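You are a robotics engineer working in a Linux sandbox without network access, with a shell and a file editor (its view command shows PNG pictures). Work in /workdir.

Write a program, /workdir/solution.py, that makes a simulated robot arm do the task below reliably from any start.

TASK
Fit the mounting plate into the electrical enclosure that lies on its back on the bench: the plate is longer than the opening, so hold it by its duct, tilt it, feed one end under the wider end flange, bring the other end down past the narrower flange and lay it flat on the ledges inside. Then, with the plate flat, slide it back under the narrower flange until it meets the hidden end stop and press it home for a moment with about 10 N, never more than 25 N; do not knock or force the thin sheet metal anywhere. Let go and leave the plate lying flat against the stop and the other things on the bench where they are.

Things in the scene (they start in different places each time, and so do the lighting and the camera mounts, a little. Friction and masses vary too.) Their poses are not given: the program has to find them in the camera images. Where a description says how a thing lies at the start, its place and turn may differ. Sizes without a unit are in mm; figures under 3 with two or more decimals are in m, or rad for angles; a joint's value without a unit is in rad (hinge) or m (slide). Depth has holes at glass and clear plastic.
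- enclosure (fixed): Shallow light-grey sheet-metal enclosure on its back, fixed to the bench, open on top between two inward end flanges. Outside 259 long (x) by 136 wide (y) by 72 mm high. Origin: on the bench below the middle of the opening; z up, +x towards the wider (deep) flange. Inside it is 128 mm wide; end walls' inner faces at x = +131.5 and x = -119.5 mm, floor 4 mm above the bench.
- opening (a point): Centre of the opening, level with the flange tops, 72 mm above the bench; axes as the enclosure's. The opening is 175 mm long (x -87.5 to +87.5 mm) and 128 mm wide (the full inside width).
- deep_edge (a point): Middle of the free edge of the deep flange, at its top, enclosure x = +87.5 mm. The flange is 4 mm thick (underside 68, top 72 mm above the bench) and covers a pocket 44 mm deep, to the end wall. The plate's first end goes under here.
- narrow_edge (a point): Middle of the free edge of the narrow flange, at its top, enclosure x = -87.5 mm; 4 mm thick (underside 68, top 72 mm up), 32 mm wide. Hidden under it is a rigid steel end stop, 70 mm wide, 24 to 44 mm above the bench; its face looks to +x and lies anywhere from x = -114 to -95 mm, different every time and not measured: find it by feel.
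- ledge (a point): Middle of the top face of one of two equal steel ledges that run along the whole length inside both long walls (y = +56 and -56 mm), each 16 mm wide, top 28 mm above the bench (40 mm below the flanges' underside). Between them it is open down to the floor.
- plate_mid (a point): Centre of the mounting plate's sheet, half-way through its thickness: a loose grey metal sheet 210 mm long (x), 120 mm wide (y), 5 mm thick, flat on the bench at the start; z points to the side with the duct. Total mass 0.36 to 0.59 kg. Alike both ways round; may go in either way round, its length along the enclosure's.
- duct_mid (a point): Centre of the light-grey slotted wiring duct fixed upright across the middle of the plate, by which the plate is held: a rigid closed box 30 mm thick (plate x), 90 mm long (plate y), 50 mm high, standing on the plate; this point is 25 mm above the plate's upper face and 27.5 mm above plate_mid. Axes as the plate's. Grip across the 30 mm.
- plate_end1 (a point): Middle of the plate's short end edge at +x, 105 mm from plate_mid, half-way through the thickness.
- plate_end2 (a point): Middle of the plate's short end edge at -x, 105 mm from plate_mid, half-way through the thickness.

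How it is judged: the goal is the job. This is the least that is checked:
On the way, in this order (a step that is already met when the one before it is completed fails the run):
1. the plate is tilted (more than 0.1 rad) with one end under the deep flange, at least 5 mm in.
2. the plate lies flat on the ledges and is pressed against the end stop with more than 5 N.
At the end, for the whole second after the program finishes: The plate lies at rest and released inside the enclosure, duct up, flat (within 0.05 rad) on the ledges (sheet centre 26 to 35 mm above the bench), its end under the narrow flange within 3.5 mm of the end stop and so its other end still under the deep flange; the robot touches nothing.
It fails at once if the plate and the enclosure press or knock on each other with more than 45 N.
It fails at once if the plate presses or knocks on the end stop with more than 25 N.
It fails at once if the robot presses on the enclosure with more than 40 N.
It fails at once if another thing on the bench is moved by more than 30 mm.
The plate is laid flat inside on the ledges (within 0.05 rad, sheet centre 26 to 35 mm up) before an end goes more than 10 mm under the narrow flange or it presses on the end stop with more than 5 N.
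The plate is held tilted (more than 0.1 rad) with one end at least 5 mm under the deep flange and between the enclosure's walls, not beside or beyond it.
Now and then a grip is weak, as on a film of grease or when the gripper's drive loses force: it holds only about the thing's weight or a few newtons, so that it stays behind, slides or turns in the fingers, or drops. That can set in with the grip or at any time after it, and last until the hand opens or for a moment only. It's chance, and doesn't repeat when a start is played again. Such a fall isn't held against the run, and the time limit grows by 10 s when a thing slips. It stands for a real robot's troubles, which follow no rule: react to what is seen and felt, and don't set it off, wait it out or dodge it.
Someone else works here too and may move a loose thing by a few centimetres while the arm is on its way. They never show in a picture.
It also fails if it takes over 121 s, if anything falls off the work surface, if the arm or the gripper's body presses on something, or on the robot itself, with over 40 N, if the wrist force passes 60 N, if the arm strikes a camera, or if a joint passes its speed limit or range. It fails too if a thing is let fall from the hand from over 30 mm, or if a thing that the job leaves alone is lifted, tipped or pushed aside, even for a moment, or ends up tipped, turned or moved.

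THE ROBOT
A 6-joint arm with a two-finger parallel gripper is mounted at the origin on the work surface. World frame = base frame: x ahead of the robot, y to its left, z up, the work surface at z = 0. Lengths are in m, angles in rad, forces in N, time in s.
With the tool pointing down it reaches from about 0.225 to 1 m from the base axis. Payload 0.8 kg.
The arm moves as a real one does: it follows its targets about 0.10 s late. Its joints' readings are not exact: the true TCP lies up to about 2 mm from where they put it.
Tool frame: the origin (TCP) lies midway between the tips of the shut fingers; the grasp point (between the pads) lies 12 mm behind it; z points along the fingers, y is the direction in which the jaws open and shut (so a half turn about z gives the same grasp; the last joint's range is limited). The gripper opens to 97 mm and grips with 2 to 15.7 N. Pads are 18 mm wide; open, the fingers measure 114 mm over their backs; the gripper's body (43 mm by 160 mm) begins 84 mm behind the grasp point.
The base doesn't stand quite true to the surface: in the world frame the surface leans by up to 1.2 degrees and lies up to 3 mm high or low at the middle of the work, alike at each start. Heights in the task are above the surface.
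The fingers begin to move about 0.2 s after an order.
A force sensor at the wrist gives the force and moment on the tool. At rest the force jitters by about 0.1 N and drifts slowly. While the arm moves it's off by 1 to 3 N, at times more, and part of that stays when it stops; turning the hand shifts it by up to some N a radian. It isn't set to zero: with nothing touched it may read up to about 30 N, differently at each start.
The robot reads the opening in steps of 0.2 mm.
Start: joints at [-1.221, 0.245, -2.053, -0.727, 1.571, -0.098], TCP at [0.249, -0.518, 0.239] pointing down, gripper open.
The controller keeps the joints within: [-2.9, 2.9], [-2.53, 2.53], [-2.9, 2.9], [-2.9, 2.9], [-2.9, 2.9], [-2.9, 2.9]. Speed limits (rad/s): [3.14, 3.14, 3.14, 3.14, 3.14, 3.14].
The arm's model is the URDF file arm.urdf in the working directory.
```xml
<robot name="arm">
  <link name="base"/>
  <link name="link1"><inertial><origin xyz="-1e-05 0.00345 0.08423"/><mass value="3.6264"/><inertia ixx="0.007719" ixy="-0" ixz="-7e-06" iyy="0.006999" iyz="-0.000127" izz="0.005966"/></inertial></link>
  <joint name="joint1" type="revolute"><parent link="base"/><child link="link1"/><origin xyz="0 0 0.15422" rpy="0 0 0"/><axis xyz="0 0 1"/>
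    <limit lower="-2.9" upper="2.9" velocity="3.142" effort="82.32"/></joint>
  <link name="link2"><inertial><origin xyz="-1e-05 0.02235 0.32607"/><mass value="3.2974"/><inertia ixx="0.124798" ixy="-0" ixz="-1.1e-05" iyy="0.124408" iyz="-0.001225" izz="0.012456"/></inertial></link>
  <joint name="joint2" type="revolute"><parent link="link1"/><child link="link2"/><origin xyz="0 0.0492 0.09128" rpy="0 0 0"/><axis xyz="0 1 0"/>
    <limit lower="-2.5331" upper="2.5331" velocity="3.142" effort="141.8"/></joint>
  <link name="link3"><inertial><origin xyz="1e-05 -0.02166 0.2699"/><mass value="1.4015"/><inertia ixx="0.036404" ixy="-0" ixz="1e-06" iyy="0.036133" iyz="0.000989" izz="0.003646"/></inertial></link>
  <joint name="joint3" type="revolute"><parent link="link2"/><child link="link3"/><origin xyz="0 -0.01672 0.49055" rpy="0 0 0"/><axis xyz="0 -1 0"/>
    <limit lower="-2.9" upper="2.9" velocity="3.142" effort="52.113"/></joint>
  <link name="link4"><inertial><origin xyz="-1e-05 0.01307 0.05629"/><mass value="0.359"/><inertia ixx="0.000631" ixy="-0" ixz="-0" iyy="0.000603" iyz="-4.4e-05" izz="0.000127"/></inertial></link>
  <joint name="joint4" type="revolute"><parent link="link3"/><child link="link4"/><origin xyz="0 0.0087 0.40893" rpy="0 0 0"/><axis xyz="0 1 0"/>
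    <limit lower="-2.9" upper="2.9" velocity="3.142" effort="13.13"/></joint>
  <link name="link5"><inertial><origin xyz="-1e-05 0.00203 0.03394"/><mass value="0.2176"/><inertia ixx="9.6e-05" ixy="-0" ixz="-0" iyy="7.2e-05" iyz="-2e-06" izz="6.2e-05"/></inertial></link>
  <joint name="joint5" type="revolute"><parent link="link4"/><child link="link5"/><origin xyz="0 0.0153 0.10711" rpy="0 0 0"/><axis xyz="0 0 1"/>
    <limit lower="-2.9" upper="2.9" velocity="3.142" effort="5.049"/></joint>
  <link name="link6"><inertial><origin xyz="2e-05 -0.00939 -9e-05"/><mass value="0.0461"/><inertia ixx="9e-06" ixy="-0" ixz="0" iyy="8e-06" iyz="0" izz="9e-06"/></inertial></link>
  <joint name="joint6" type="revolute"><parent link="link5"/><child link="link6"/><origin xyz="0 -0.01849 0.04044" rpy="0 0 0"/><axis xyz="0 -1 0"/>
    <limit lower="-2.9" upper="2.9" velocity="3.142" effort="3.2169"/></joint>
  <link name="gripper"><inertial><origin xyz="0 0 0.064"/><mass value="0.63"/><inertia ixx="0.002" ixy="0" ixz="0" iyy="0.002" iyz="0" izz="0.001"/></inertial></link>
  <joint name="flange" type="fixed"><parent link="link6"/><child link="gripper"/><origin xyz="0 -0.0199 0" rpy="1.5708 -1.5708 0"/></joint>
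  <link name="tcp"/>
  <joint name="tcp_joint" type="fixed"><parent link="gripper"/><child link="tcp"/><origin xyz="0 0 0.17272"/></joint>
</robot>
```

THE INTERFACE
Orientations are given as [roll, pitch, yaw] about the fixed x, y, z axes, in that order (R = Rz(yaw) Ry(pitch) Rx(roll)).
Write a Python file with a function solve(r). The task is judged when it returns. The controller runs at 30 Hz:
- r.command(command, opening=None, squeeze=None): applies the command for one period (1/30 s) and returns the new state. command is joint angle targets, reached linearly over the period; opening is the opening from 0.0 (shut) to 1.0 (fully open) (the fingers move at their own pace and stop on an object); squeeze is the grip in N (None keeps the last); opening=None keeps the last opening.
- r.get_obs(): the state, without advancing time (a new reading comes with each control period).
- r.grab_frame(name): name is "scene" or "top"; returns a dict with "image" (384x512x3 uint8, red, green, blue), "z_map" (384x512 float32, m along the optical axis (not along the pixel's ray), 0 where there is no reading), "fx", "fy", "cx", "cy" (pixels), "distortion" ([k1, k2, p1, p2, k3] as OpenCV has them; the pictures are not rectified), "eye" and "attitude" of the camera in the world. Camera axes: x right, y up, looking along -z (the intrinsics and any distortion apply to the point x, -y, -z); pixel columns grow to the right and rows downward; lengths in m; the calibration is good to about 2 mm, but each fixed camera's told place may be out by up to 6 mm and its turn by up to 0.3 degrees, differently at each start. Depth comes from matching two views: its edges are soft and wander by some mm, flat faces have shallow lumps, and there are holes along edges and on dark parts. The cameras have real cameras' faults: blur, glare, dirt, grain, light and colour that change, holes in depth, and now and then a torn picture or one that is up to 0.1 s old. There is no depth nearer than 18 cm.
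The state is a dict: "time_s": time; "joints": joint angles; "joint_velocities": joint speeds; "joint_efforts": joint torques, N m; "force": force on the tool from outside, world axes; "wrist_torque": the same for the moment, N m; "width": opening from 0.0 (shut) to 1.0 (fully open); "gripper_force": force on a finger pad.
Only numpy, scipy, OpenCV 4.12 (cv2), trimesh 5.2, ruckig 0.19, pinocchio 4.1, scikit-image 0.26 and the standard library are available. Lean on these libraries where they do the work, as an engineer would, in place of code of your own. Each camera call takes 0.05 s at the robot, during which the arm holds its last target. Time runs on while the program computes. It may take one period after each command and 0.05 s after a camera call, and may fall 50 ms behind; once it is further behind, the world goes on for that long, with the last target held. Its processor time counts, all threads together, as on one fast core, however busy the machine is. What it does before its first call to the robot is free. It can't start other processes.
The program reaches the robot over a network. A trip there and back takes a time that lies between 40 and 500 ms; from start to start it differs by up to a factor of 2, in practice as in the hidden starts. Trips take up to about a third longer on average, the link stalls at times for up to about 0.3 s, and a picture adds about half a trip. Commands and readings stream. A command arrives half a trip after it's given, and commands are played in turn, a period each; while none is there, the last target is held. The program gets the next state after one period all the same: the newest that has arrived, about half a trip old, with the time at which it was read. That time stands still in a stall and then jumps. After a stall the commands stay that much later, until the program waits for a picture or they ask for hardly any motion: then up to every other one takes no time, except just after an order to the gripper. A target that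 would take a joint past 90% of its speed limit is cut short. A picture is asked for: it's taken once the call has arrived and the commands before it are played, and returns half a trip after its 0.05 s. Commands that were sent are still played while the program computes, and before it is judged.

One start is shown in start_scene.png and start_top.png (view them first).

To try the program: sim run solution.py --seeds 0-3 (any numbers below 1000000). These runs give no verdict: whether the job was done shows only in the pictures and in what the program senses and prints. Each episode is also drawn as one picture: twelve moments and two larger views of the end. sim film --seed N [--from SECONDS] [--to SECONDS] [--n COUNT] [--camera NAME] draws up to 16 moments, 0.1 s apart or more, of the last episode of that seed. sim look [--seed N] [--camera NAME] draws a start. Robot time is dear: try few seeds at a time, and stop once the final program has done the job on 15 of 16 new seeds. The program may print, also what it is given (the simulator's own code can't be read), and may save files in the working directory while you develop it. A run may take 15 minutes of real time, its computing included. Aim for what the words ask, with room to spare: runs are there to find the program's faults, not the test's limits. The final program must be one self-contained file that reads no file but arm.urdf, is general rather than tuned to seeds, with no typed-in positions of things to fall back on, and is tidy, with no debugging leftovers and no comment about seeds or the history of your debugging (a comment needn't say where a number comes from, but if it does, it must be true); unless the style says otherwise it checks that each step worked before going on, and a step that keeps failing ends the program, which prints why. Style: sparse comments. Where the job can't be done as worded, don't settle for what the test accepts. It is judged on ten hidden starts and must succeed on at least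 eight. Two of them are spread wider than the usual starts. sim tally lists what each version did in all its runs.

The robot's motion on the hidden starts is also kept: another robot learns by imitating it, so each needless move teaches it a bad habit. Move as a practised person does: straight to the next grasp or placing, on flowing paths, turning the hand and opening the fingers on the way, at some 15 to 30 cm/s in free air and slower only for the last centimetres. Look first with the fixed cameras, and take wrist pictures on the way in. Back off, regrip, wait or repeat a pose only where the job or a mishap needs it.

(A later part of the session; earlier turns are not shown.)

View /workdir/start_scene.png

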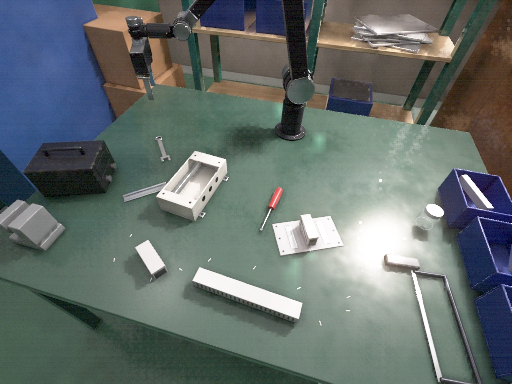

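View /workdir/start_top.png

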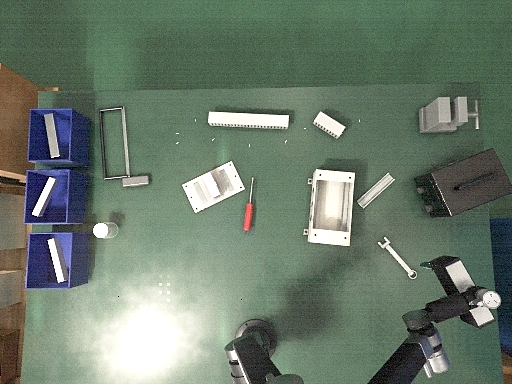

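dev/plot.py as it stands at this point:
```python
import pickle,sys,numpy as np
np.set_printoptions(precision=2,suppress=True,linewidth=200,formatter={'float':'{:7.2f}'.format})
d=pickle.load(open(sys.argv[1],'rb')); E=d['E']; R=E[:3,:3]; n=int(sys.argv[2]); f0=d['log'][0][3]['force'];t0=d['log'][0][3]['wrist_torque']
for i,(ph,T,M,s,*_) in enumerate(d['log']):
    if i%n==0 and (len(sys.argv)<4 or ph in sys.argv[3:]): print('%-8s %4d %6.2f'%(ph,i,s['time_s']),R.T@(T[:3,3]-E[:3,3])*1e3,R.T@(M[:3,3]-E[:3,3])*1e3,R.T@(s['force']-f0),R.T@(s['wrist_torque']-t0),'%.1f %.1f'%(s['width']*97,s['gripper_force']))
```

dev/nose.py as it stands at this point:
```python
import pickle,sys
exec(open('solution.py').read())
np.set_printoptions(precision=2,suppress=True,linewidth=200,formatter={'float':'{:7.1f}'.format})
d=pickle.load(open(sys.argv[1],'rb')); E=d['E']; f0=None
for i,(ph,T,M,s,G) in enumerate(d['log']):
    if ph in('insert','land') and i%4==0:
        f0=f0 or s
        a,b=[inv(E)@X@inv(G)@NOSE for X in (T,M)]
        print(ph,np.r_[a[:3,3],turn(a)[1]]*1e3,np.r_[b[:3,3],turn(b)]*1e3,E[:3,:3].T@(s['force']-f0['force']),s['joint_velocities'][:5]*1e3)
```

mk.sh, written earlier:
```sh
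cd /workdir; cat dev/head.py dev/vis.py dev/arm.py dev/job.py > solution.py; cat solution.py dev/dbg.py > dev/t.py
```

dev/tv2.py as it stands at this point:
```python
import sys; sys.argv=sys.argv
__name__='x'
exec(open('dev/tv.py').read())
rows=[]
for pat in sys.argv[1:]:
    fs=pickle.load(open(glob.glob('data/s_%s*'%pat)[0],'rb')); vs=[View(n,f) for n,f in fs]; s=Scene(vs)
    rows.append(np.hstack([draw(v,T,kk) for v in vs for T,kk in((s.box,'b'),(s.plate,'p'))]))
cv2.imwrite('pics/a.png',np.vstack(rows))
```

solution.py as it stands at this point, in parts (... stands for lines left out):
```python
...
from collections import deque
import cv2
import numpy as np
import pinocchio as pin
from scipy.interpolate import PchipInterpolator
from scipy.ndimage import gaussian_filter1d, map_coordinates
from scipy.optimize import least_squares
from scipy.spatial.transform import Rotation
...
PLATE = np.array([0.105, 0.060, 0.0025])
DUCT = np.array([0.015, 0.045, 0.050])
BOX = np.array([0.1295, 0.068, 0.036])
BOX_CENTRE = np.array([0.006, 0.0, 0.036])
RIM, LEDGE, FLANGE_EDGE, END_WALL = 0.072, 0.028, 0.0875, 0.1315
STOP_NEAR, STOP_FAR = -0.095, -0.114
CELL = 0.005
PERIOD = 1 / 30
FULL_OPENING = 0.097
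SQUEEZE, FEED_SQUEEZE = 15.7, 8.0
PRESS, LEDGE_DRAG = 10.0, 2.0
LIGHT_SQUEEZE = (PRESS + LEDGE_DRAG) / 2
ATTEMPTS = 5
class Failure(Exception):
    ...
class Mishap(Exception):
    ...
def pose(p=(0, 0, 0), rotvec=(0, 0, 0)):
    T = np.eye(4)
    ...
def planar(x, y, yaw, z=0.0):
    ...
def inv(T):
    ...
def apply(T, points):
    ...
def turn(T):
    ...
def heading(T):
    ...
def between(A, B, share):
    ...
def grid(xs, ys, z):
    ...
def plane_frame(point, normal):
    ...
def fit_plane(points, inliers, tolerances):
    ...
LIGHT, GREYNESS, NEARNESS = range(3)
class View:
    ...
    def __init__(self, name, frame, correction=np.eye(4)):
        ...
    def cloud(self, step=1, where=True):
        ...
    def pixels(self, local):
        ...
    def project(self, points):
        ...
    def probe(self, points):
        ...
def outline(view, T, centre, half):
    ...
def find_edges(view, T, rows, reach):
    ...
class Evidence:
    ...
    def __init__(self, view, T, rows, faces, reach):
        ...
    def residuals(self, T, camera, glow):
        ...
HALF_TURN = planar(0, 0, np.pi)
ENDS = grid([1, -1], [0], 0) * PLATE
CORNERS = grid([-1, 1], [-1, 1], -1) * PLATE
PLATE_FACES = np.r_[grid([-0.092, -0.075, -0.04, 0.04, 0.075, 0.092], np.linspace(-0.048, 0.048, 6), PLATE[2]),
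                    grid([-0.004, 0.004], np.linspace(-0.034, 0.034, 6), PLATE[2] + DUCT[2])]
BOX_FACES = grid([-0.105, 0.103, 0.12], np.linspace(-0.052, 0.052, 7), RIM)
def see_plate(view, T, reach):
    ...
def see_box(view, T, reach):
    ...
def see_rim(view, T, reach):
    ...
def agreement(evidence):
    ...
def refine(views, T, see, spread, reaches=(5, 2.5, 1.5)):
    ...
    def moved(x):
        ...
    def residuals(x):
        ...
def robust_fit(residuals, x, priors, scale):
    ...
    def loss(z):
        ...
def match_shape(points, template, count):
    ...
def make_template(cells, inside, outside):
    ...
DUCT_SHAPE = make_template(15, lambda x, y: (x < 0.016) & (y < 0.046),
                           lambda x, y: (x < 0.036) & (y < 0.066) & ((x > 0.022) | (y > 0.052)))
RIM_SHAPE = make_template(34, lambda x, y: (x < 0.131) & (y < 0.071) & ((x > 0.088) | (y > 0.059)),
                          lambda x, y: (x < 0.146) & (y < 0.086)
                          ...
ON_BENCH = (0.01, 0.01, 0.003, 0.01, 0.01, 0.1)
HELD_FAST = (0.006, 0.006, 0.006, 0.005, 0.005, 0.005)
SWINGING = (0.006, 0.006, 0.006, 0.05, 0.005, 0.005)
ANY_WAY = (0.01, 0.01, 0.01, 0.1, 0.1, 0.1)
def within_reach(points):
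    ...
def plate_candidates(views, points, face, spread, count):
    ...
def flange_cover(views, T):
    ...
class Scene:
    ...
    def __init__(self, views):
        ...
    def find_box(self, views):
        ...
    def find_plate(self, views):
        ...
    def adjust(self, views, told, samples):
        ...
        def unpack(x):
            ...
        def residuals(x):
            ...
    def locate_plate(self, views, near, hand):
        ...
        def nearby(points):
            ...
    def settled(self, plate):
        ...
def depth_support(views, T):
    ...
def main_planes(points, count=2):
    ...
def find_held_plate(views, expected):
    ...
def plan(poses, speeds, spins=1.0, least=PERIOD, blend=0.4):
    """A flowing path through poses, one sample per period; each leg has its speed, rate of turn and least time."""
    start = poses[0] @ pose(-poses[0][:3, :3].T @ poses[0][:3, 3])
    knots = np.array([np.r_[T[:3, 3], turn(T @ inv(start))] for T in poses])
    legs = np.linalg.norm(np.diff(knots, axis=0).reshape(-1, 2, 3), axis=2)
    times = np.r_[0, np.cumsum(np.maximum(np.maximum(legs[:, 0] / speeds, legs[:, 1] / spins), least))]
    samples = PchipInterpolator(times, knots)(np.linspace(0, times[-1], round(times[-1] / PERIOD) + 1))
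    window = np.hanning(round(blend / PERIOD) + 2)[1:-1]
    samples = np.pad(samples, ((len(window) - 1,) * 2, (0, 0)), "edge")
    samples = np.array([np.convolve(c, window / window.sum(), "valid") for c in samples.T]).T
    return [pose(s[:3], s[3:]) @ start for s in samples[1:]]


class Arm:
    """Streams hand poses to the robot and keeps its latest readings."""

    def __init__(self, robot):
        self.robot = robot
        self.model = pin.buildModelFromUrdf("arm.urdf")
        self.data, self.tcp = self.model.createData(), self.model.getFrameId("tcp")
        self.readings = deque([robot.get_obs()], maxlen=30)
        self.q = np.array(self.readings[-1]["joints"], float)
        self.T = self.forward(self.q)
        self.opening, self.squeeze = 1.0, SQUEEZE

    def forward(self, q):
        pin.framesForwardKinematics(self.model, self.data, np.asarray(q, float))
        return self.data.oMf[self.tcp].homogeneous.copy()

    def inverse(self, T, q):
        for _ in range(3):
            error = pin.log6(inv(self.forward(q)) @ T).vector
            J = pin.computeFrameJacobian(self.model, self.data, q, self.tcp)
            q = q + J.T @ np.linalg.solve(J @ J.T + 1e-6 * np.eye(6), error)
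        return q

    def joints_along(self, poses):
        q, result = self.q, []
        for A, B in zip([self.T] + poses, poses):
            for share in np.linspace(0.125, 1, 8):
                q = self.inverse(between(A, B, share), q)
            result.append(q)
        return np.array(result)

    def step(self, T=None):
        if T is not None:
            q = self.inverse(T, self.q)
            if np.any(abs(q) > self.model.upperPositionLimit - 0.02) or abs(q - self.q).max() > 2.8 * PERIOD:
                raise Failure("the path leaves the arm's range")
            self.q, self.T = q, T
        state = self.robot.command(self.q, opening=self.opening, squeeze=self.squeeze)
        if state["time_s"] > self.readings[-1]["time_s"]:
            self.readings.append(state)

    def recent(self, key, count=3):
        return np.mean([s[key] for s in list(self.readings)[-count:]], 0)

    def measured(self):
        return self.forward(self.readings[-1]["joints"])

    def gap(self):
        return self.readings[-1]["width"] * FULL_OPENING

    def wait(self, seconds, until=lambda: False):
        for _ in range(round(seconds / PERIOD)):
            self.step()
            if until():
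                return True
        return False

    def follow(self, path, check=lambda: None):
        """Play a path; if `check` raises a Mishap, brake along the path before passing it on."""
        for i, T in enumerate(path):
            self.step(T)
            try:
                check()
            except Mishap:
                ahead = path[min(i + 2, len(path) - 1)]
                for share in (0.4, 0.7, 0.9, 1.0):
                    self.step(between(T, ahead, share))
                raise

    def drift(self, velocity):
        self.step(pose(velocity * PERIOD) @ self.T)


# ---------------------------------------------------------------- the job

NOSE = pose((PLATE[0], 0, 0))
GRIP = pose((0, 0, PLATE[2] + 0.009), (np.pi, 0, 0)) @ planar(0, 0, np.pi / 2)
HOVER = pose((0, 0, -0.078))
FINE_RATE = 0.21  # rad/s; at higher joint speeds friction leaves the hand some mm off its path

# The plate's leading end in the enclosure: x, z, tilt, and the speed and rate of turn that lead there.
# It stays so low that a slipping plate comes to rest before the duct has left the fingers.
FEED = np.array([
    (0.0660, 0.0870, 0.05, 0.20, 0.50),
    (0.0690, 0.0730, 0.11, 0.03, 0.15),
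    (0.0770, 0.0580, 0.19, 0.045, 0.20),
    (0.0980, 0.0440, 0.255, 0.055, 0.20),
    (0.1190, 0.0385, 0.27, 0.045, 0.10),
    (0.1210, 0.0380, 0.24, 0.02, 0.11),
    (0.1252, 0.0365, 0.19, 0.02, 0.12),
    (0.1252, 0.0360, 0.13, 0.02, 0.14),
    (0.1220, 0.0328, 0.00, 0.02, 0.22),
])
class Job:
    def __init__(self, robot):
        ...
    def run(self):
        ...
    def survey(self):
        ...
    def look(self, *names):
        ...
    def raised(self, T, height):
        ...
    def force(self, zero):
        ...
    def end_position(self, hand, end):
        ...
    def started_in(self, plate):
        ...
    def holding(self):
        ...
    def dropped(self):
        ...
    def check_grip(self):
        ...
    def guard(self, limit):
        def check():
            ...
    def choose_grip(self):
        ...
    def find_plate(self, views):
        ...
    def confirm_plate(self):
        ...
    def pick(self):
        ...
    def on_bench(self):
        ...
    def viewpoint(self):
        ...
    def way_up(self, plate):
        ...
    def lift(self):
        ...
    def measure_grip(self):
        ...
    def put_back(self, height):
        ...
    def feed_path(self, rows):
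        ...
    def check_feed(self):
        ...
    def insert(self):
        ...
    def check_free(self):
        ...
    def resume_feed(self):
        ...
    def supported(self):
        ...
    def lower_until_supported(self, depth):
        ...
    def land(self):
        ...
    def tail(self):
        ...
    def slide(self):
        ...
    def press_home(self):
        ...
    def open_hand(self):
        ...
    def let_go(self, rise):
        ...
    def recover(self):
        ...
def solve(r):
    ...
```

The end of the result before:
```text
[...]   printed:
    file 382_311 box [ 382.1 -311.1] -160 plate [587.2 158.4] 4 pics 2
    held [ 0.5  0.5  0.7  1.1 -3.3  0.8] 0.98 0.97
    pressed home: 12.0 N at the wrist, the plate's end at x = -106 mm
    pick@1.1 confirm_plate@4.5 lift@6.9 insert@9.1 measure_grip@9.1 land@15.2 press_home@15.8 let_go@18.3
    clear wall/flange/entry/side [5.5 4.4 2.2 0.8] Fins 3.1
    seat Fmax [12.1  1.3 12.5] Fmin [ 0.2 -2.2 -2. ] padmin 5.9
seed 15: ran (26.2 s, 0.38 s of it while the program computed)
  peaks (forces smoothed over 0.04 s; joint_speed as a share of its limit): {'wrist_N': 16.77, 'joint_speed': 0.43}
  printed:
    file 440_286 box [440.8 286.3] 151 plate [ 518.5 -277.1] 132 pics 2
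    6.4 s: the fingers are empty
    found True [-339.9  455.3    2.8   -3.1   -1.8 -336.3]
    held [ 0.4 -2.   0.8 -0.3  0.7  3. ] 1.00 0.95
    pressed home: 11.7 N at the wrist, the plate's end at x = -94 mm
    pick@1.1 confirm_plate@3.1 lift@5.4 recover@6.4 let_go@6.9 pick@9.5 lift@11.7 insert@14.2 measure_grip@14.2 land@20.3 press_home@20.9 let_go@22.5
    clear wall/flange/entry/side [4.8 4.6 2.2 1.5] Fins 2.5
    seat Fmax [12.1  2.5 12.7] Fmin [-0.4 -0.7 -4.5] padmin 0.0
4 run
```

```bash
cd /workdir; for f in 440_286 545_280 458_230; do python dev/plot.py data/r_$f.pkl 2 | grep -B4 -A14 -m1 lift | cut -c1-22,50-150; echo; done; python dev/nose.py data/r_382_311.pkl | sed -n '5,45p'
```

```text
pick      112   5.22 [340.40  455.44   13.91] [  -0.75    0.23   -0.00] [   0.18   -0.15    0.06] 47.8 0.0
pick      114   5.30 [340.39  455.45   13.91] [  -0.72    0.08    0.01] [   0.17   -0.16    0.06] 35.4 0.0
pick      116   5.35 [340.39  455.47   13.94] [  -0.30    0.25    2.06] [   0.17   -0.31    0.05] 30.1 15.7
pick      118   5.42 [340.44  455.44   13.95] [  -0.79    0.17    1.05] [   0.14   -0.24    0.06] 30.1 15.7
lift      120   5.50 [340.45  455.45   13.94] [  -0.72    0.17    0.71] [   0.15   -0.23    0.06] 30.1 15.7
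lift      122   5.57 [340.45  455.46   13.95] [  -0.90    0.26    0.51] [   0.15   -0.20    0.04] 30.1 11.0
lift      124   5.62 [340.44  455.45   13.94] [  -0.86    0.32    0.50] [   0.15   -0.20    0.05] 30.1 9.9
lift      126   5.70 [340.45  455.45   13.94] [  -0.87    0.24    0.48] [   0.15   -0.19    0.05] 30.1 9.8
lift      128   5.76 [340.45  455.44   13.94] [  -0.95    0.24    0.43] [   0.15   -0.19    0.05] 30.1 9.8
lift      130   5.83 [340.44  455.44   13.94] [  -0.89    0.11    0.52] [   0.16   -0.19    0.05] 30.1 9.8
lift      132   5.89 [339.97  455.41   13.94] [  -1.31    0.26   -0.63] [   0.18   -0.07    0.06] 30.1 9.8
lift      134   5.96 [339.02  455.32   16.55] [  -1.37    0.12   -3.16] [   0.23    0.02    0.06] 30.1 9.8
lift      136   6.03 [338.96  455.19   24.26] [   0.82   -1.00   -1.44] [   0.19   -0.13    0.05] 30.1 9.8
lift      138   6.10 [339.21  455.07   35.90] [   0.84    0.09   -1.92] [   0.15   -0.20    0.06] 30.1 9.8
lift      140   6.17 [339.59  454.97   46.51] [  -0.46    0.66    0.45] [   0.14   -0.24    0.06] 30.1 9.8
lift      142   6.22 [339.66  454.88   54.42] [  -0.60   -0.16    0.49] [   0.14   -0.23    0.06] 29.6 9.7
lift      144   6.28 [339.80  454.77   60.04] [  -1.76    0.34    2.21] [   0.18   -0.13    0.05] 16.7 0.0
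lift      146   6.37 [339.72  454.42   67.27] [  -0.23    0.48    0.30] [   0.18   -0.15    0.06] 2.4 0.0
recover   148   6.40 [339.66  453.91   69.26] [  -1.93    1.18    0.09] [   0.18   -0.14    0.06] 1.2 0.0

pick      122   5.48 [178.94  489.90   13.90] [  -0.09   -0.79    0.21] [  -0.02    0.02    0.02] 70.1 0.0
pick      124   5.48 [178.94  489.90   13.90] [  -0.09   -0.79    0.21] [  -0.02    0.02    0.02] 70.1 0.0
pick      126   5.74 [179.08  490.06   13.93] [   0.68   -0.12    0.81] [   0.05    0.00    0.01] 31.6 0.1
pick      128   5.82 [178.69  489.73   13.93] [   0.14   -1.33    0.79] [  -0.15    0.01    0.03] 30.1 15.7
lift      130   5.87 [178.69  489.73   13.92] [  -0.27   -1.65    0.81] [  -0.19    0.04    0.04] 30.1 15.7
lift      132   5.91 [178.69  489.74   13.93] [  -0.20   -1.55    0.91] [  -0.18    0.04    0.03] 30.1 15.7
lift      134   6.00 [178.68  489.73   13.92] [   0.14   -0.94    0.61] [  -0.20    0.07    0.03] 30.1 11.4
lift      136   6.08 [178.68  489.73   13.93] [  -0.11   -1.16    0.64] [  -0.19    0.07    0.02] 30.1 10.7
lift      138   6.13 [178.69  489.74   13.93] [   0.02   -0.94    0.70] [  -0.20    0.08    0.02] 30.1 10.7
lift      140   6.20 [178.68  489.73   13.93] [  -0.11   -1.09    0.69] [  -0.19    0.07    0.02] 30.1 10.7
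lift      142   6.28 [178.68  489.73   13.92] [  -0.03   -1.16    0.78] [  -0.19    0.07    0.02] 30.1 10.7
lift      144   6.34 [179.28  488.97   14.10] [  -0.28   -0.95   -1.26] [   0.02    0.09    0.01] 30.1 10.7
lift      146   6.41 [180.18  487.73   17.90] [   0.92   -1.55   -1.57] [   0.03    0.00    0.01] 30.1 10.7
lift      148   6.47 [180.03  487.70   27.12] [   1.10    0.45   -1.36] [  -0.07    0.04    0.01] 30.1 10.7
lift      150   6.55 [179.47  488.20   40.51] [   1.52   -3.36   -1.29] [  -0.17    0.08    0.02] 30.1 10.7
lift      152   6.59 [179.20  488.45   47.71] [   1.20   -3.02   -1.13] [  -0.16    0.08    0.02] 29.9 10.7
lift      154   6.66 [179.01  488.81   57.34] [   0.17   -0.98    1.26] [  -0.04    0.05    0.01] 18.2 0.0
lift      156   6.73 [179.02  488.65   64.73] [  -0.71   -1.19    1.13] [  -0.03    0.02    0.02] 3.8 0.0
lift      158   6.79 [178.87  488.33   68.67] [  -0.77   -0.38    0.60] [  -0.02    0.02    0.01] 1.2 0.0

pick      168   7.45 [153.98 -542.16   13.92] [  -0.02    0.68    0.22] [   0.43    0.41    0.14] 56.4 0.0
pick      170   7.53 [154.01 -542.12   13.90] [  -0.07    0.47    0.21] [   0.43    0.42    0.13] 45.2 0.0
pick      172   7.58 [154.02 -542.11   13.89] [  -0.09    0.45    0.17] [   0.44    0.43    0.14] 37.8 0.0
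pick      174   7.64 [154.17 -542.25   13.92] [  -0.02    2.92    2.18] [   0.69    0.40    0.15] 30.1 15.7
lift      176   7.71 [154.30 -542.35   13.92] [   0.62    0.65    1.72] [   0.40    0.28    0.15] 30.1 15.7
lift      178   7.80 [154.30 -542.36   13.92] [   0.75    0.67    1.77] [   0.40    0.28    0.14] 30.1 15.7
lift      180   7.81 [154.30 -542.35   13.91] [   0.96    0.72    1.72] [   0.40    0.28    0.15] 30.1 15.7
lift      182   7.94 [154.30 -542.36   13.91] [   0.88    0.45    1.58] [   0.39    0.29    0.14] 30.1 15.7
lift      184   8.00 [154.30 -542.35   13.91] [   0.84    0.47    1.64] [   0.39    0.29    0.14] 30.1 15.7
lift      186   8.07 [154.29 -542.36   13.92] [   0.70    0.60    1.59] [   0.39    0.30    0.14] 30.1 15.7
lift      188   8.14 [154.30 -542.36   13.92] [   0.62    0.43    1.55] [   0.39    0.28    0.13] 30.1 15.7
lift      190   8.21 [154.30 -542.35   13.91] [   0.62    0.32    2.01] [   0.36    0.32    0.14] 30.1 15.7
lift      192   8.27 [155.10 -541.58   14.13] [  -0.49    0.40   -3.59] [   0.27    0.42    0.13] 30.1 15.7
lift      194   8.32 [156.07 -540.70   17.35] [  -0.80    0.75   -2.96] [   0.24    0.37    0.13] 30.1 15.7
lift      196   8.38 [156.16 -540.61   23.30] [  -0.30    0.40   -2.87] [   0.33    0.39    0.12] 30.1 15.7
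lift      198   8.47 [155.77 -541.02   39.13] [  -1.84    1.21   -2.88] [   0.46    0.42    0.14] 30.1 15.7
lift      200   8.53 [155.74 -541.10   46.77] [  -2.17    0.05   -2.14] [   0.49    0.43    0.14] 29.9 15.7
lift      202   8.61 [155.67 -541.16   57.08] [  -0.26    1.08   -1.18] [   0.45    0.40    0.14] 15.3 0.0
lift      204   8.67 [155.80 -541.05   62.18] [  -0.17    1.67    0.37] [   0.45    0.43    0.14] 4.5 0.0

insert [   17.3   -66.7    93.2     9.0] [  -38.7  -146.5    94.4     0.8    -1.1     7.9] [   -0.6     0.2    -1.2] [ -397.9    -2.5     1.4    -2.4     8.8]
insert [   34.5   -42.0    92.2    16.6] [  -23.0  -125.2    94.5     0.9    -0.2     7.6] [   -1.0     0.7    -1.8] [ -588.4     1.0    -3.8     1.8    10.1]
insert [   48.4   -22.5    91.0    25.4] [    6.9   -86.0    94.3     1.0     5.1     4.4] [   -0.1     0.1     0.5] [ -553.9    48.7    90.4    -0.3    42.1]
insert [   58.4    -8.9    89.5    35.1] [   24.3   -59.8    93.8     2.7    12.6     3.3] [    2.2     2.5    -0.6] [ -468.9    64.1   107.3    25.4    51.3]
insert [   64.2    -1.9    87.7    45.6] [   39.6   -38.0    92.7     2.3    20.3     2.1] [   -0.0    -1.0     0.2] [ -308.9    51.0    77.2    20.3    68.6]
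insert [   66.5    -0.1    85.4    57.5] [   51.5   -21.5    91.5     2.1    28.2     2.6] [   -0.2     0.3     0.0] [ -286.0    61.2    89.8     8.6    66.6]
insert [   67.4     0.0    81.8    72.6] [   58.5   -11.2    90.2     1.3    35.2     1.6] [   -0.4     1.2    -0.0] [ -216.9    64.6    74.1    -0.7    73.0]
insert [   68.1     0.0    77.5    90.5] [   65.0    -3.1    87.4    -2.0    45.8     0.1] [    0.7    -0.1     0.4] [ -107.3    42.8     0.0   -89.2    82.3]
insert [   69.1     0.0    73.1   110.0] [   65.9     1.2    85.5     2.1    61.7     0.4] [   -0.4     0.2    -0.3] [  -60.2    40.2     3.9  -137.9    95.6]
insert [   70.6    -0.0    68.8   131.9] [   65.5     3.6    82.5     6.2    80.5     0.9] [   -0.4     0.8     0.4] [  -62.9    62.1   -69.6  -162.9   117.4]
insert [   72.8     0.0    64.4   155.8] [   67.2     1.8    77.7     2.8    94.6     0.7] [   -1.0     0.6    -0.4] [  -70.4    64.3   -86.4  -177.6   128.9]
insert [   75.7     0.0    60.0   179.5] [   69.0     0.7    72.2     0.9   116.2     0.5] [   -0.3     0.7     1.5] [  -88.7    59.0   -77.5  -185.6   147.4]
insert [   79.6    -0.0    55.6   202.0] [   70.4     0.5    68.8     0.7   132.7     0.4] [   -0.2    -0.1     0.6] [  -99.1    58.6   -83.9  -196.2   159.5]
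insert [   85.3    -0.0    51.0   224.0] [   73.2     0.3    63.8     0.4   159.2     0.1] [    0.4    -0.4     0.1] [ -118.2    61.7   -84.9  -202.5   173.8]
insert [   92.0    -0.0    47.0   242.8] [   76.7     0.2    58.8     0.3   185.4     0.1] [    1.2    -0.2    -0.7] [ -131.1    62.4   -90.0  -195.9   166.0]
insert [   98.6    -0.0    43.9   254.8] [   79.0     0.2    56.4     0.3   198.1     0.1] [   -0.5     0.6    -0.5] [ -141.0    60.3   -94.4  -193.6   166.0]
insert [  105.4    -0.0    41.8   261.7] [   87.2     0.1    49.9     0.1   229.0     0.1] [    0.4     0.5     0.3] [ -171.3    60.3   -98.5  -166.9   150.0]
insert [  112.0    -0.0    40.1   266.4] [   94.1    -0.0    46.0    -0.2   245.7    -0.4] [   -0.1     0.3    -0.3] [ -153.5    46.9   -82.1  -124.5   111.1]
insert [  117.0    -0.0    38.9   268.8] [   99.9     0.0    43.5    -0.2   255.2    -0.4] [    0.0    -0.2     1.3] [ -133.2    28.7   -69.6   -85.7    72.0]
insert [  119.4    -0.0    38.4   264.6] [  106.1     0.1    41.6     0.1   261.8    -0.1] [    0.5     0.5    -0.4] [ -127.6    14.9   -61.0   -59.5    49.7]
insert [  120.5    -0.0    38.1   250.5] [  111.4     0.1    40.3     0.1   265.7    -0.2] [    0.6    -0.7     0.5] [ -115.3    12.1   -55.6   -39.6    34.2]
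insert [  121.7    -0.0    37.8   233.8] [  117.3     0.1    39.0     0.5   268.5    -0.5] [    1.8     0.0     1.7] [  -53.2    11.9   -20.8   -34.1    65.6]
insert [  123.2    -0.0    37.3   218.0] [  119.3    -0.0    38.4     0.1   265.0    -0.6] [   -0.0    -0.5    -0.3] [    1.5    13.6    -1.3    -1.0  -100.3]
insert [  124.6    -0.0    36.8   201.9] [  122.4     0.4    38.2     2.1   251.5    -1.8] [    1.3    -0.5     0.7] [   18.3    12.4     0.1    10.3  -126.2]
insert [  125.1     0.0    36.5   185.1] [  124.4    -1.8    37.2    -1.8   230.7    -3.3] [    0.1     0.6     3.1] [   53.5    20.5     0.1    32.6  -117.4]
insert [  125.2     0.0    36.3   167.7] [  125.1    -2.3    36.5    -3.2   215.5    -2.5] [   -0.3    -0.6     2.2] [   51.5    23.1    35.2    27.6  -118.1]
insert [  125.2     0.0    36.2   149.1] [  125.3    -1.9    36.5    -2.7   209.3    -1.9] [    0.1    -0.3     1.7] [   50.6    26.9    36.2    18.8  -124.0]
insert [  125.2     0.0    35.9   127.9] [  125.5    -0.6    36.2    -1.0   181.3    -0.3] [    0.1    -0.2     2.1] [   62.6    21.9    36.2    35.6  -125.6]
insert [  124.9    -0.0    35.5   103.6] [  125.2    -0.3    36.2    -0.6   172.4     0.4] [    0.3    -0.5     2.4] [   30.1    12.1    14.4    13.2   -71.7]
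insert [  124.3    -0.0    34.9    76.2] [  125.3    -0.2    36.2    -0.3   162.4    -0.1] [    0.7    -0.1     1.9] [   60.4    16.1    31.4    35.1  -125.5]
insert [  123.4    -0.0    34.1    45.8] [  125.1    -0.0    36.1    -0.0   135.8    -0.1] [   -0.1    -0.7     2.3] [   81.1    29.3    38.3    49.8  -157.8]
insert [  122.5    -0.0    33.3    16.0] [  125.0     0.0    35.8     0.1   115.7     0.0] [   -0.2     0.3     2.3] [   91.2    38.8    46.5    58.6  -175.6]
insert [  122.0    -0.0    32.8     1.4] [  124.8     0.1    35.5     0.2    96.3     0.1] [    0.3     0.0     1.4] [  100.2    48.2    56.3    63.4  -197.3]
land [  122.0    -0.0    32.8     0.0] [  124.0     0.2    34.6     0.6    58.0     0.0] [    0.4     0.4     3.4] [  117.8    61.5    68.4    76.7  -213.8]
land [  122.0    -0.0    32.1     0.0] [  122.9     0.3    33.7     0.8    25.9     0.2] [    0.6     0.7     4.0] [  111.5    63.8    63.8    76.5  -197.2]
land [  122.0    -0.0    31.1     0.0] [  120.7     2.7    34.6     8.1     9.2     0.7] [    2.2    -2.3    16.8] [   41.1    14.4    35.9    21.3   -81.8]
land [  122.0    -0.0    30.0     0.0] [  120.5     3.1    34.9     9.3     3.9     1.0] [    2.2    -1.8    16.1] [    4.0     2.6     0.2    -1.7   -11.5]
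land [  122.0    -0.0    29.3     0.0] [  120.5     3.2    34.4     8.8     3.3     0.8] [    1.5    -0.9    15.8] [   -0.3    20.9     5.4    -0.7    -2.7]
Traceback (most recent call last):
  File "/workdir/dev/plot.py", line 5, in <module>
    if i%n==0 and (len(sys.argv)<4 or ph in sys.argv[3:]): print('%-8s %4d %6.2f'%(ph,i,s['time_s']),R.T@(T[:3,3]-E[:3,3])*1e3,R.T@(M[:3,3]-E[:3,3])*1e3,R.T@(s['force']-f0),R.T@(s['wrist_torque']-t0),'%.1f %.1f'%(s['width']*97,s['gripper_force']))
                                                           ~~~~~^^^^^^^^^^^^^^^^^^^^^^^^^^^^^^^^^^^^^^^^^^^^^^^^^^^^^^^^^^^^^^^^^^^^^^^^^^^^^^^^^^^^^^^^^^^^^^^^^^^^^^^^^^^^^^^^^^^^^^^^^^^^^^^^^^^^^^^^^^^^^^^^^^^^^^^^^^^^^^^^^^^^^^^^^^^^^^^^^^^^^^^
BrokenPipeError: [Errno 32] Broken pipe
Traceback (most recent call last):
  File "/workdir/dev/plot.py", line 5, in <module>
    if i%n==0 and (len(sys.argv)<4 or ph in sys.argv[3:]): print('%-8s %4d %6.2f'%(ph,i,s['time_s']),R.T@(T[:3,3]-E[:3,3])*1e3,R.T@(M[:3,3]-E[:3,3])*1e3,R.T@(s['force']-f0),R.T@(s['wrist_torque']-t0),'%.1f %.1f'%(s['width']*97,s['gripper_force']))
                                                           ~~~~~^^^^^^^^^^^^^^^^^^^^^^^^^^^^^^^^^^^^^^^^^^^^^^^^^^^^^^^^^^^^^^^^^^^^^^^^^^^^^^^^^^^^^^^^^^^^^^^^^^^^^^^^^^^^^^^^^^^^^^^^^^^^^^^^^^^^^^^^^^^^^^^^^^^^^^^^^^^^^^^^^^^^^^^^^^^^^^^^^^^^^^^
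BrokenPipeError: [Errno 32] Broken pipe
Traceback (most recent call last):
  File "/workdir/dev/plot.py", line 5, in <module>
    if i%n==0 and (len(sys.argv)<4 or ph in sys.argv[3:]): print('%-8s %4d %6.2f'%(ph,i,s['time_s']),R.T@(T[:3,3]-E[:3,3])*1e3,R.T@(M[:3,3]-E[:3,3])*1e3,R.T@(s['force']-f0),R.T@(s['wrist_torque']-t0),'%.1f %.1f'%(s['width']*97,s['gripper_force']))
                                                           ~~~~~^^^^^^^^^^^^^^^^^^^^^^^^^^^^^^^^^^^^^^^^^^^^^^^^^^^^^^^^^^^^^^^^^^^^^^^^^^^^^^^^^^^^^^^^^^^^^^^^^^^^^^^^^^^^^^^^^^^^^^^^^^^^^^^^^^^^^^^^^^^^^^^^^^^^^^^^^^^^^^^^^^^^^^^^^^^^^^^^^^^^^^^
BrokenPipeError: [Errno 32] Broken pipe
```

```bash
cd /workdir; sed -i 's/(0.0690, 0.0730, 0.11, 0.03, 0.15)/(0.0690, 0.0730, 0.11, 0.02, 0.10)/' dev/job.py; sh dev/mk.sh; sim run solution.py --seeds 1000-1007 | grep -v "printed:"
```

```text
seed 1000: ran (23.43 s, 0.45 s of it while the program computed)
  peaks (forces smoothed over 0.04 s; joint_speed as a share of its limit): {'wrist_N': 16.19, 'joint_speed': 0.47}; upsets: ['plate was moved 30 mm at 4.0 s']
    pressed home: 11.9 N at the wrist, the plate's end at x = -97 mm
seed 1001: ran (21.68 s, 0.39 s of it while the program computed)
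  peaks (forces smoothed over 0.04 s; joint_speed as a share of its limit): {'wrist_N': 16.81, 'joint_speed': 0.62}; upsets: ['plate was moved 31 mm at 2.5 s']
    pressed home: 11.9 N at the wrist, the plate's end at x = -109 mm
seed 1002: ran (21.69 s, 0.4 s of it while the program computed)
  peaks (forces smoothed over 0.04 s; joint_speed as a share of its limit): {'wrist_N': 17.12, 'joint_speed': 0.36}
    pressed home: 12.1 N at the wrist, the plate's end at x = -106 mm
seed 1003: ran (20.93 s, 0.4 s of it while the program computed)
  peaks (forces smoothed over 0.04 s; joint_speed as a share of its limit): {'wrist_N': 17.97, 'joint_speed': 0.45}; upsets: ['plate was moved 34 mm at 2.2 s']
    pressed home: 12.1 N at the wrist, the plate's end at x = -100 mm
seed 1004: ran (22.32 s, 0.37 s of it while the program computed)
  peaks (forces smoothed over 0.04 s; joint_speed as a share of its limit): {'wrist_N': 16.24, 'joint_speed': 0.31}; upsets: ['plate was moved 32 mm at 2.8 s']
    pressed home: 12.0 N at the wrist, the plate's end at x = -97 mm
seed 1005: ran (22.71 s, 0.39 s of it while the program computed)
  peaks (forces smoothed over 0.04 s; joint_speed as a share of its limit): {'wrist_N': 17.27, 'joint_speed': 0.45}
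    pressed home: 12.2 N at the wrist, the plate's end at x = -106 mm
seed 1006: ran (23.13 s, 0.36 s of it while the program computed)
  peaks (forces smoothed over 0.04 s; joint_speed as a share of its limit): {'wrist_N': 16.23, 'joint_speed': 0.36}; upsets: ['plate was moved 27 mm at 4.0 s']
    pressed home: 12.0 N at the wrist, the plate's end at x = -105 mm
seed 1007: ran (24.11 s, 0.38 s of it while the program computed)
  peaks (forces smoothed over 0.04 s; joint_speed as a share of its limit): {'wrist_N': 17.39, 'joint_speed': 0.45}; upsets: ['plate was moved 19 mm at 3.5 s']
    pressed home: 11.9 N at the wrist, the plate's end at x = -111 mm
seed 1000 drawn, picture: /workdir/pics/film_88_1000.png
seed 1001 drawn, picture: /workdir/pics/film_88_1001.png
seed 1002 drawn, picture: /workdir/pics/film_88_1002.png
seed 1003 drawn, picture: /workdir/pics/film_88_1003.png
seed 1004 drawn, picture: /workdir/pics/film_88_1004.png
seed 1005 drawn, picture: /workdir/pics/film_88_1005.png
seed 1006 drawn, picture: /workdir/pics/film_88_1006.png
seed 1007 drawn, picture: /workdir/pics/film_88_1007.png
8 run
```

```bash
cd /workdir; sim run solution.py --seeds 1008-1015 | grep -v -e "printed:" -e drawn; python - <<'E'
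import cv2,glob,numpy as np,os
ims=[]
for s in range(1000,1016):
    f=max(glob.glob(f'pics/film_*_{s}.png'),key=os.path.getmtime); im=cv2.imread(f)[675:,600:]
    c=cv2.resize(im[110:350,130:490],None,fx=1.35,fy=1.35,interpolation=cv2.INTER_CUBIC); cv2.putText(c,str(s),(5,20),0,.7,(0,255,255),2); ims.append(c)
cv2.imwrite('pics/a.png',np.vstack([np.hstack(ims[i:i+4]) for i in range(0,16,4)]))
E
sim tally | tail -4
```

View /workdir/pics/a.png

```text
seed 1008: ran (23.02 s, 0.39 s of it while the program computed)
  peaks (forces smoothed over 0.04 s; joint_speed as a share of its limit): {'wrist_N': 16.2, 'joint_speed': 0.23}; upsets: ['plate was moved 19 mm at 4.1 s']
    pressed home: 11.7 N at the wrist, the plate's end at x = -106 mm
seed 1009: ran (22.96 s, 0.39 s of it while the program computed)
  peaks (forces smoothed over 0.04 s; joint_speed as a share of its limit): {'wrist_N': 17.66, 'joint_speed': 0.6}; upsets: ['plate was moved 32 mm at 3.2 s']
    pressed home: 12.2 N at the wrist, the plate's end at x = -110 mm
seed 1010: ran (23.49 s, 0.3 s of it while the program computed)
  peaks (forces smoothed over 0.04 s; joint_speed as a share of its limit): {'wrist_N': 17.05, 'joint_speed': 0.25}
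    pressed home: 12.1 N at the wrist, the plate's end at x = -101 mm
seed 1011: ran (24.7 s, 0.39 s of it while the program computed)
  peaks (forces smoothed over 0.04 s; joint_speed as a share of its limit): {'wrist_N': 16.59, 'joint_speed': 0.66}; upsets: ['plate was moved 32 mm at 4.3 s']
    pressed home: 11.8 N at the wrist, the plate's end at x = -103 mm
seed 1012: ran (20.77 s, 0.34 s of it while the program computed)
  peaks (forces smoothed over 0.04 s; joint_speed as a share of its limit): {'wrist_N': 17.28, 'joint_speed': 0.6}
    pressed home: 12.1 N at the wrist, the plate's end at x = -99 mm
seed 1013: ran (23.54 s, 0.37 s of it while the program computed)
  peaks (forces smoothed over 0.04 s; joint_speed as a share of its limit): {'wrist_N': 16.44, 'joint_speed': 0.39}; upsets: ['plate was moved 30 mm at 3.1 s']
    pressed home: 11.8 N at the wrist, the plate's end at x = -102 mm
seed 1014: ran (23.46 s, 0.38 s of it while the program computed)
  peaks (forces smoothed over 0.04 s; joint_speed as a share of its limit): {'wrist_N': 17.12, 'joint_speed': 0.52}
    pressed home: 11.8 N at the wrist, the plate's end at x = -103 mm
seed 1015: ran (23.43 s, 0.4 s of it while the program computed)
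  peaks (forces smoothed over 0.04 s; joint_speed as a share of its limit): {'wrist_N': 16.34, 'joint_speed': 0.68}; upsets: ['plate was moved 29 mm at 3.8 s']
    pressed home: 12.0 N at the wrist, the plate's end at x = -108 mm
8 run
version 26, dev/s.py: 30 runs, on seeds 100-129; peak wrist force 0 N, highest fall 0 mm, largest shift of a thing to be left alone 0 mm
version 27, dev/t.py: 4 runs, on seeds 103,109,115-116; peak wrist force 18 N, highest fall 0 mm, largest shift of a thing to be left alone 0 mm
version 28, dev/t.py: 4 runs, on seeds 15,103,115-116; peak wrist force 18 N, highest fall 0 mm, largest shift of a thing to be left alone 0 mm
version 29, solution.py as it stands: 16 runs, on seeds 1000-1015; peak wrist force 18 N, highest fall 0 mm, largest shift of a thing to be left alone 0 mm
```

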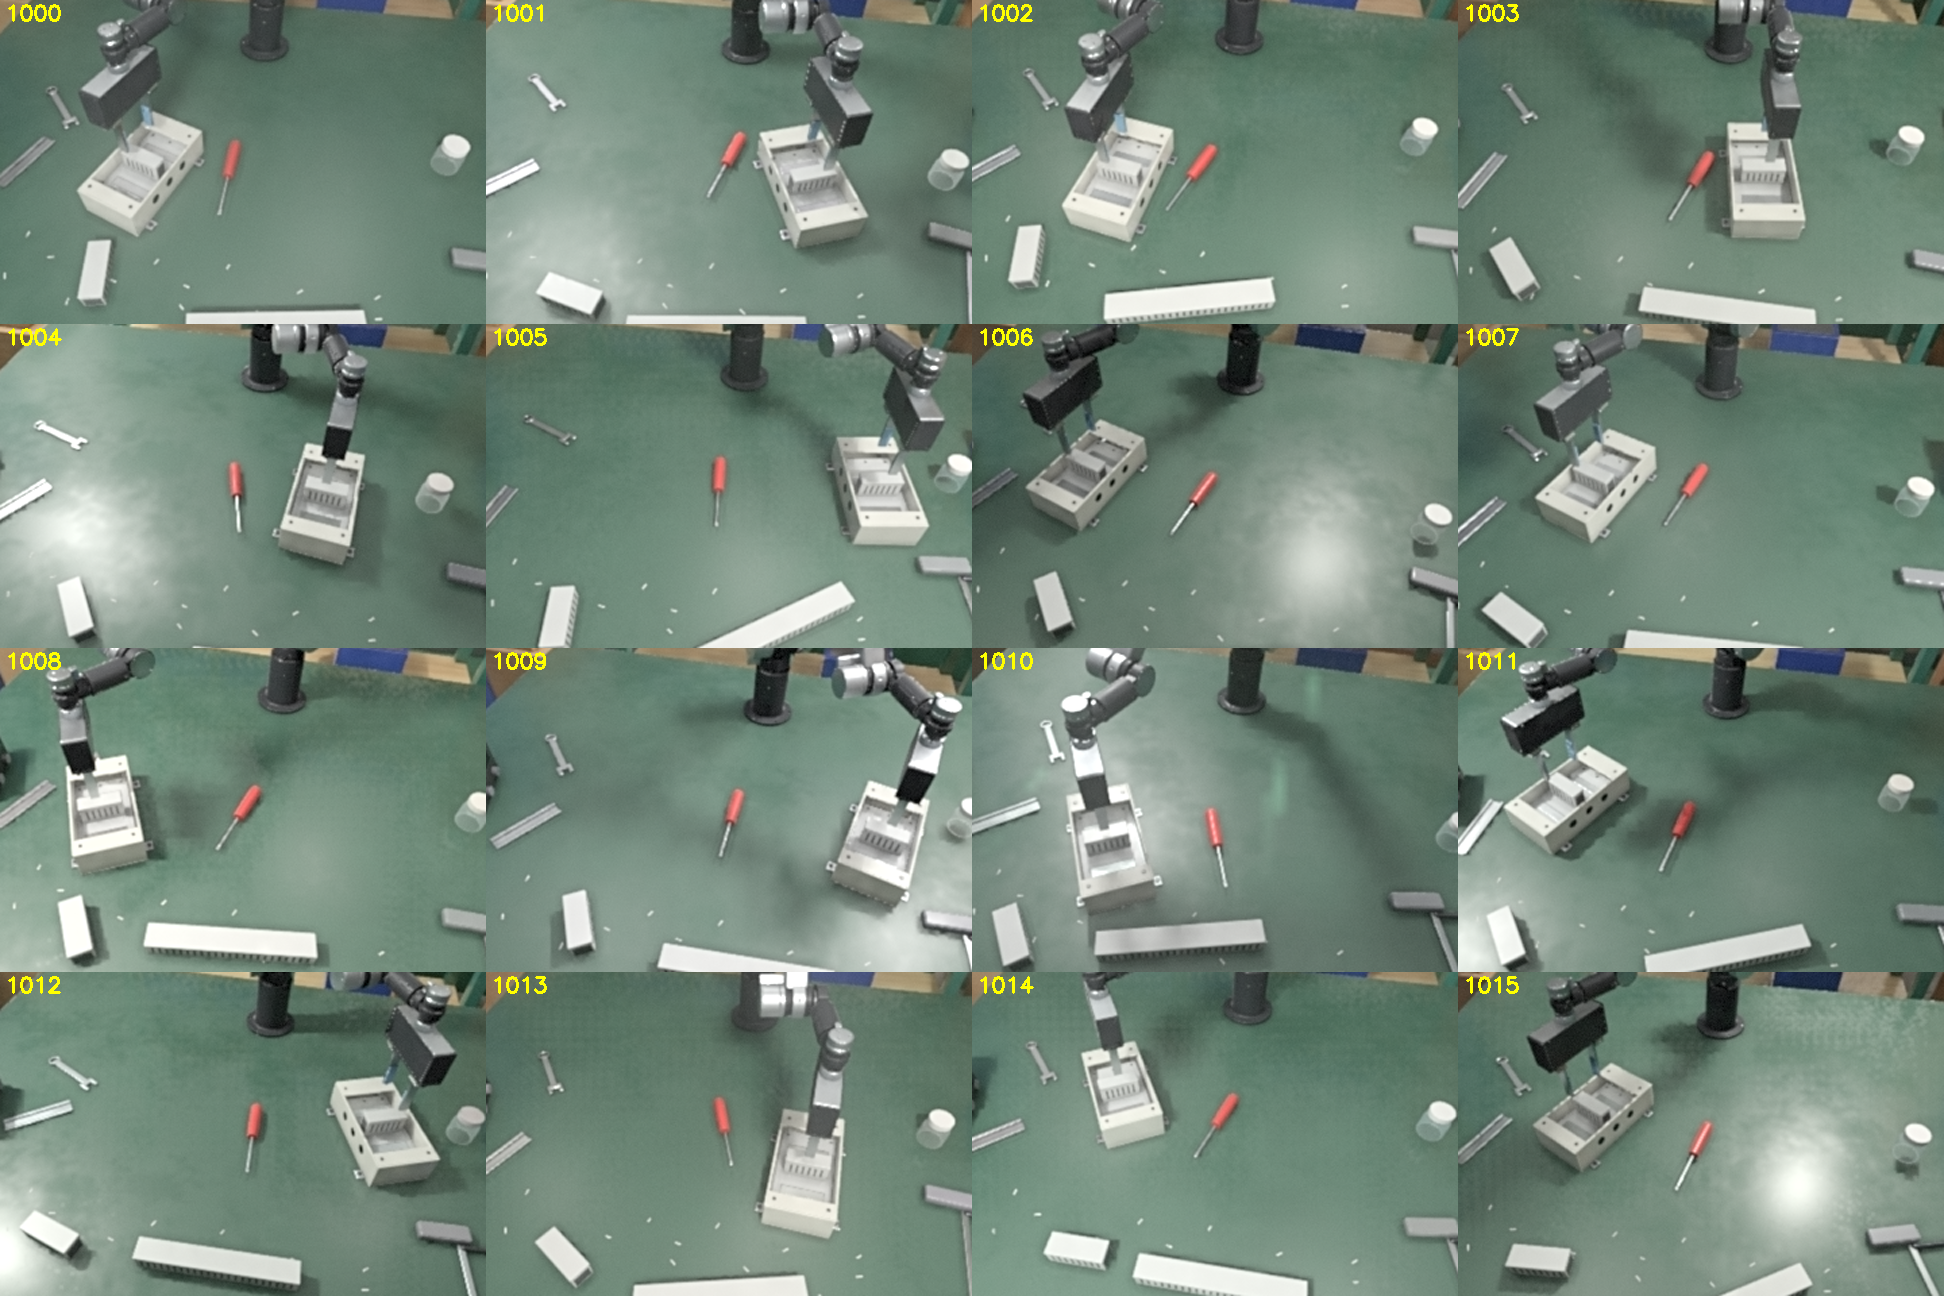

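```bash
cd /workdir; python - <<'E'
import re,ast
s=open('solution.py').read(); t=ast.parse(s)
names=[n.name for n in ast.walk(t) if isinstance(n,(ast.FunctionDef,ast.ClassDef))]+re.findall(r'\b[A-Z_]{3,}\b',s)+[a.asname or a.name for n in t.body if isinstance(n,(ast.Import,ast.ImportFrom)) for a in n.names]
print('used once:',{n for n in names if len(re.findall(r'\b'+n+r'\b',s))<2})
E
grep -n -i -E "seed|debug|pickle|open\(" solution.py; grep -n "#" solution.py; wc -l solution.py
```

```text
used once: {'TM_CCORR', 'RANSAC'}
14:# Plate frame: centre of the sheet. Enclosure frame: on the bench below the middle of the opening.
87:# ---------------------------------------------------------------- vision
475:# ---------------------------------------------------------------- motion
563:# ---------------------------------------------------------------- the job
568:FINE_RATE = 0.21  # rad/s; at higher joint speeds friction leaves the hand some mm off its path
570:# The plate's leading end in the enclosure: x, z, tilt, and the speed and rate of turn that lead there.
571:# It stays so low that a slipping plate comes to rest before the duct has left the fingers.
591:        self.spot = self.plate  # where it last lay on the bench
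593:        self.empty = self.resting = None  # force readings with the hand empty, and with the held plate supported
668:    # ---- taking hold
731:    # ---- carrying
845:    # ---- by feel
948 solution.py
```

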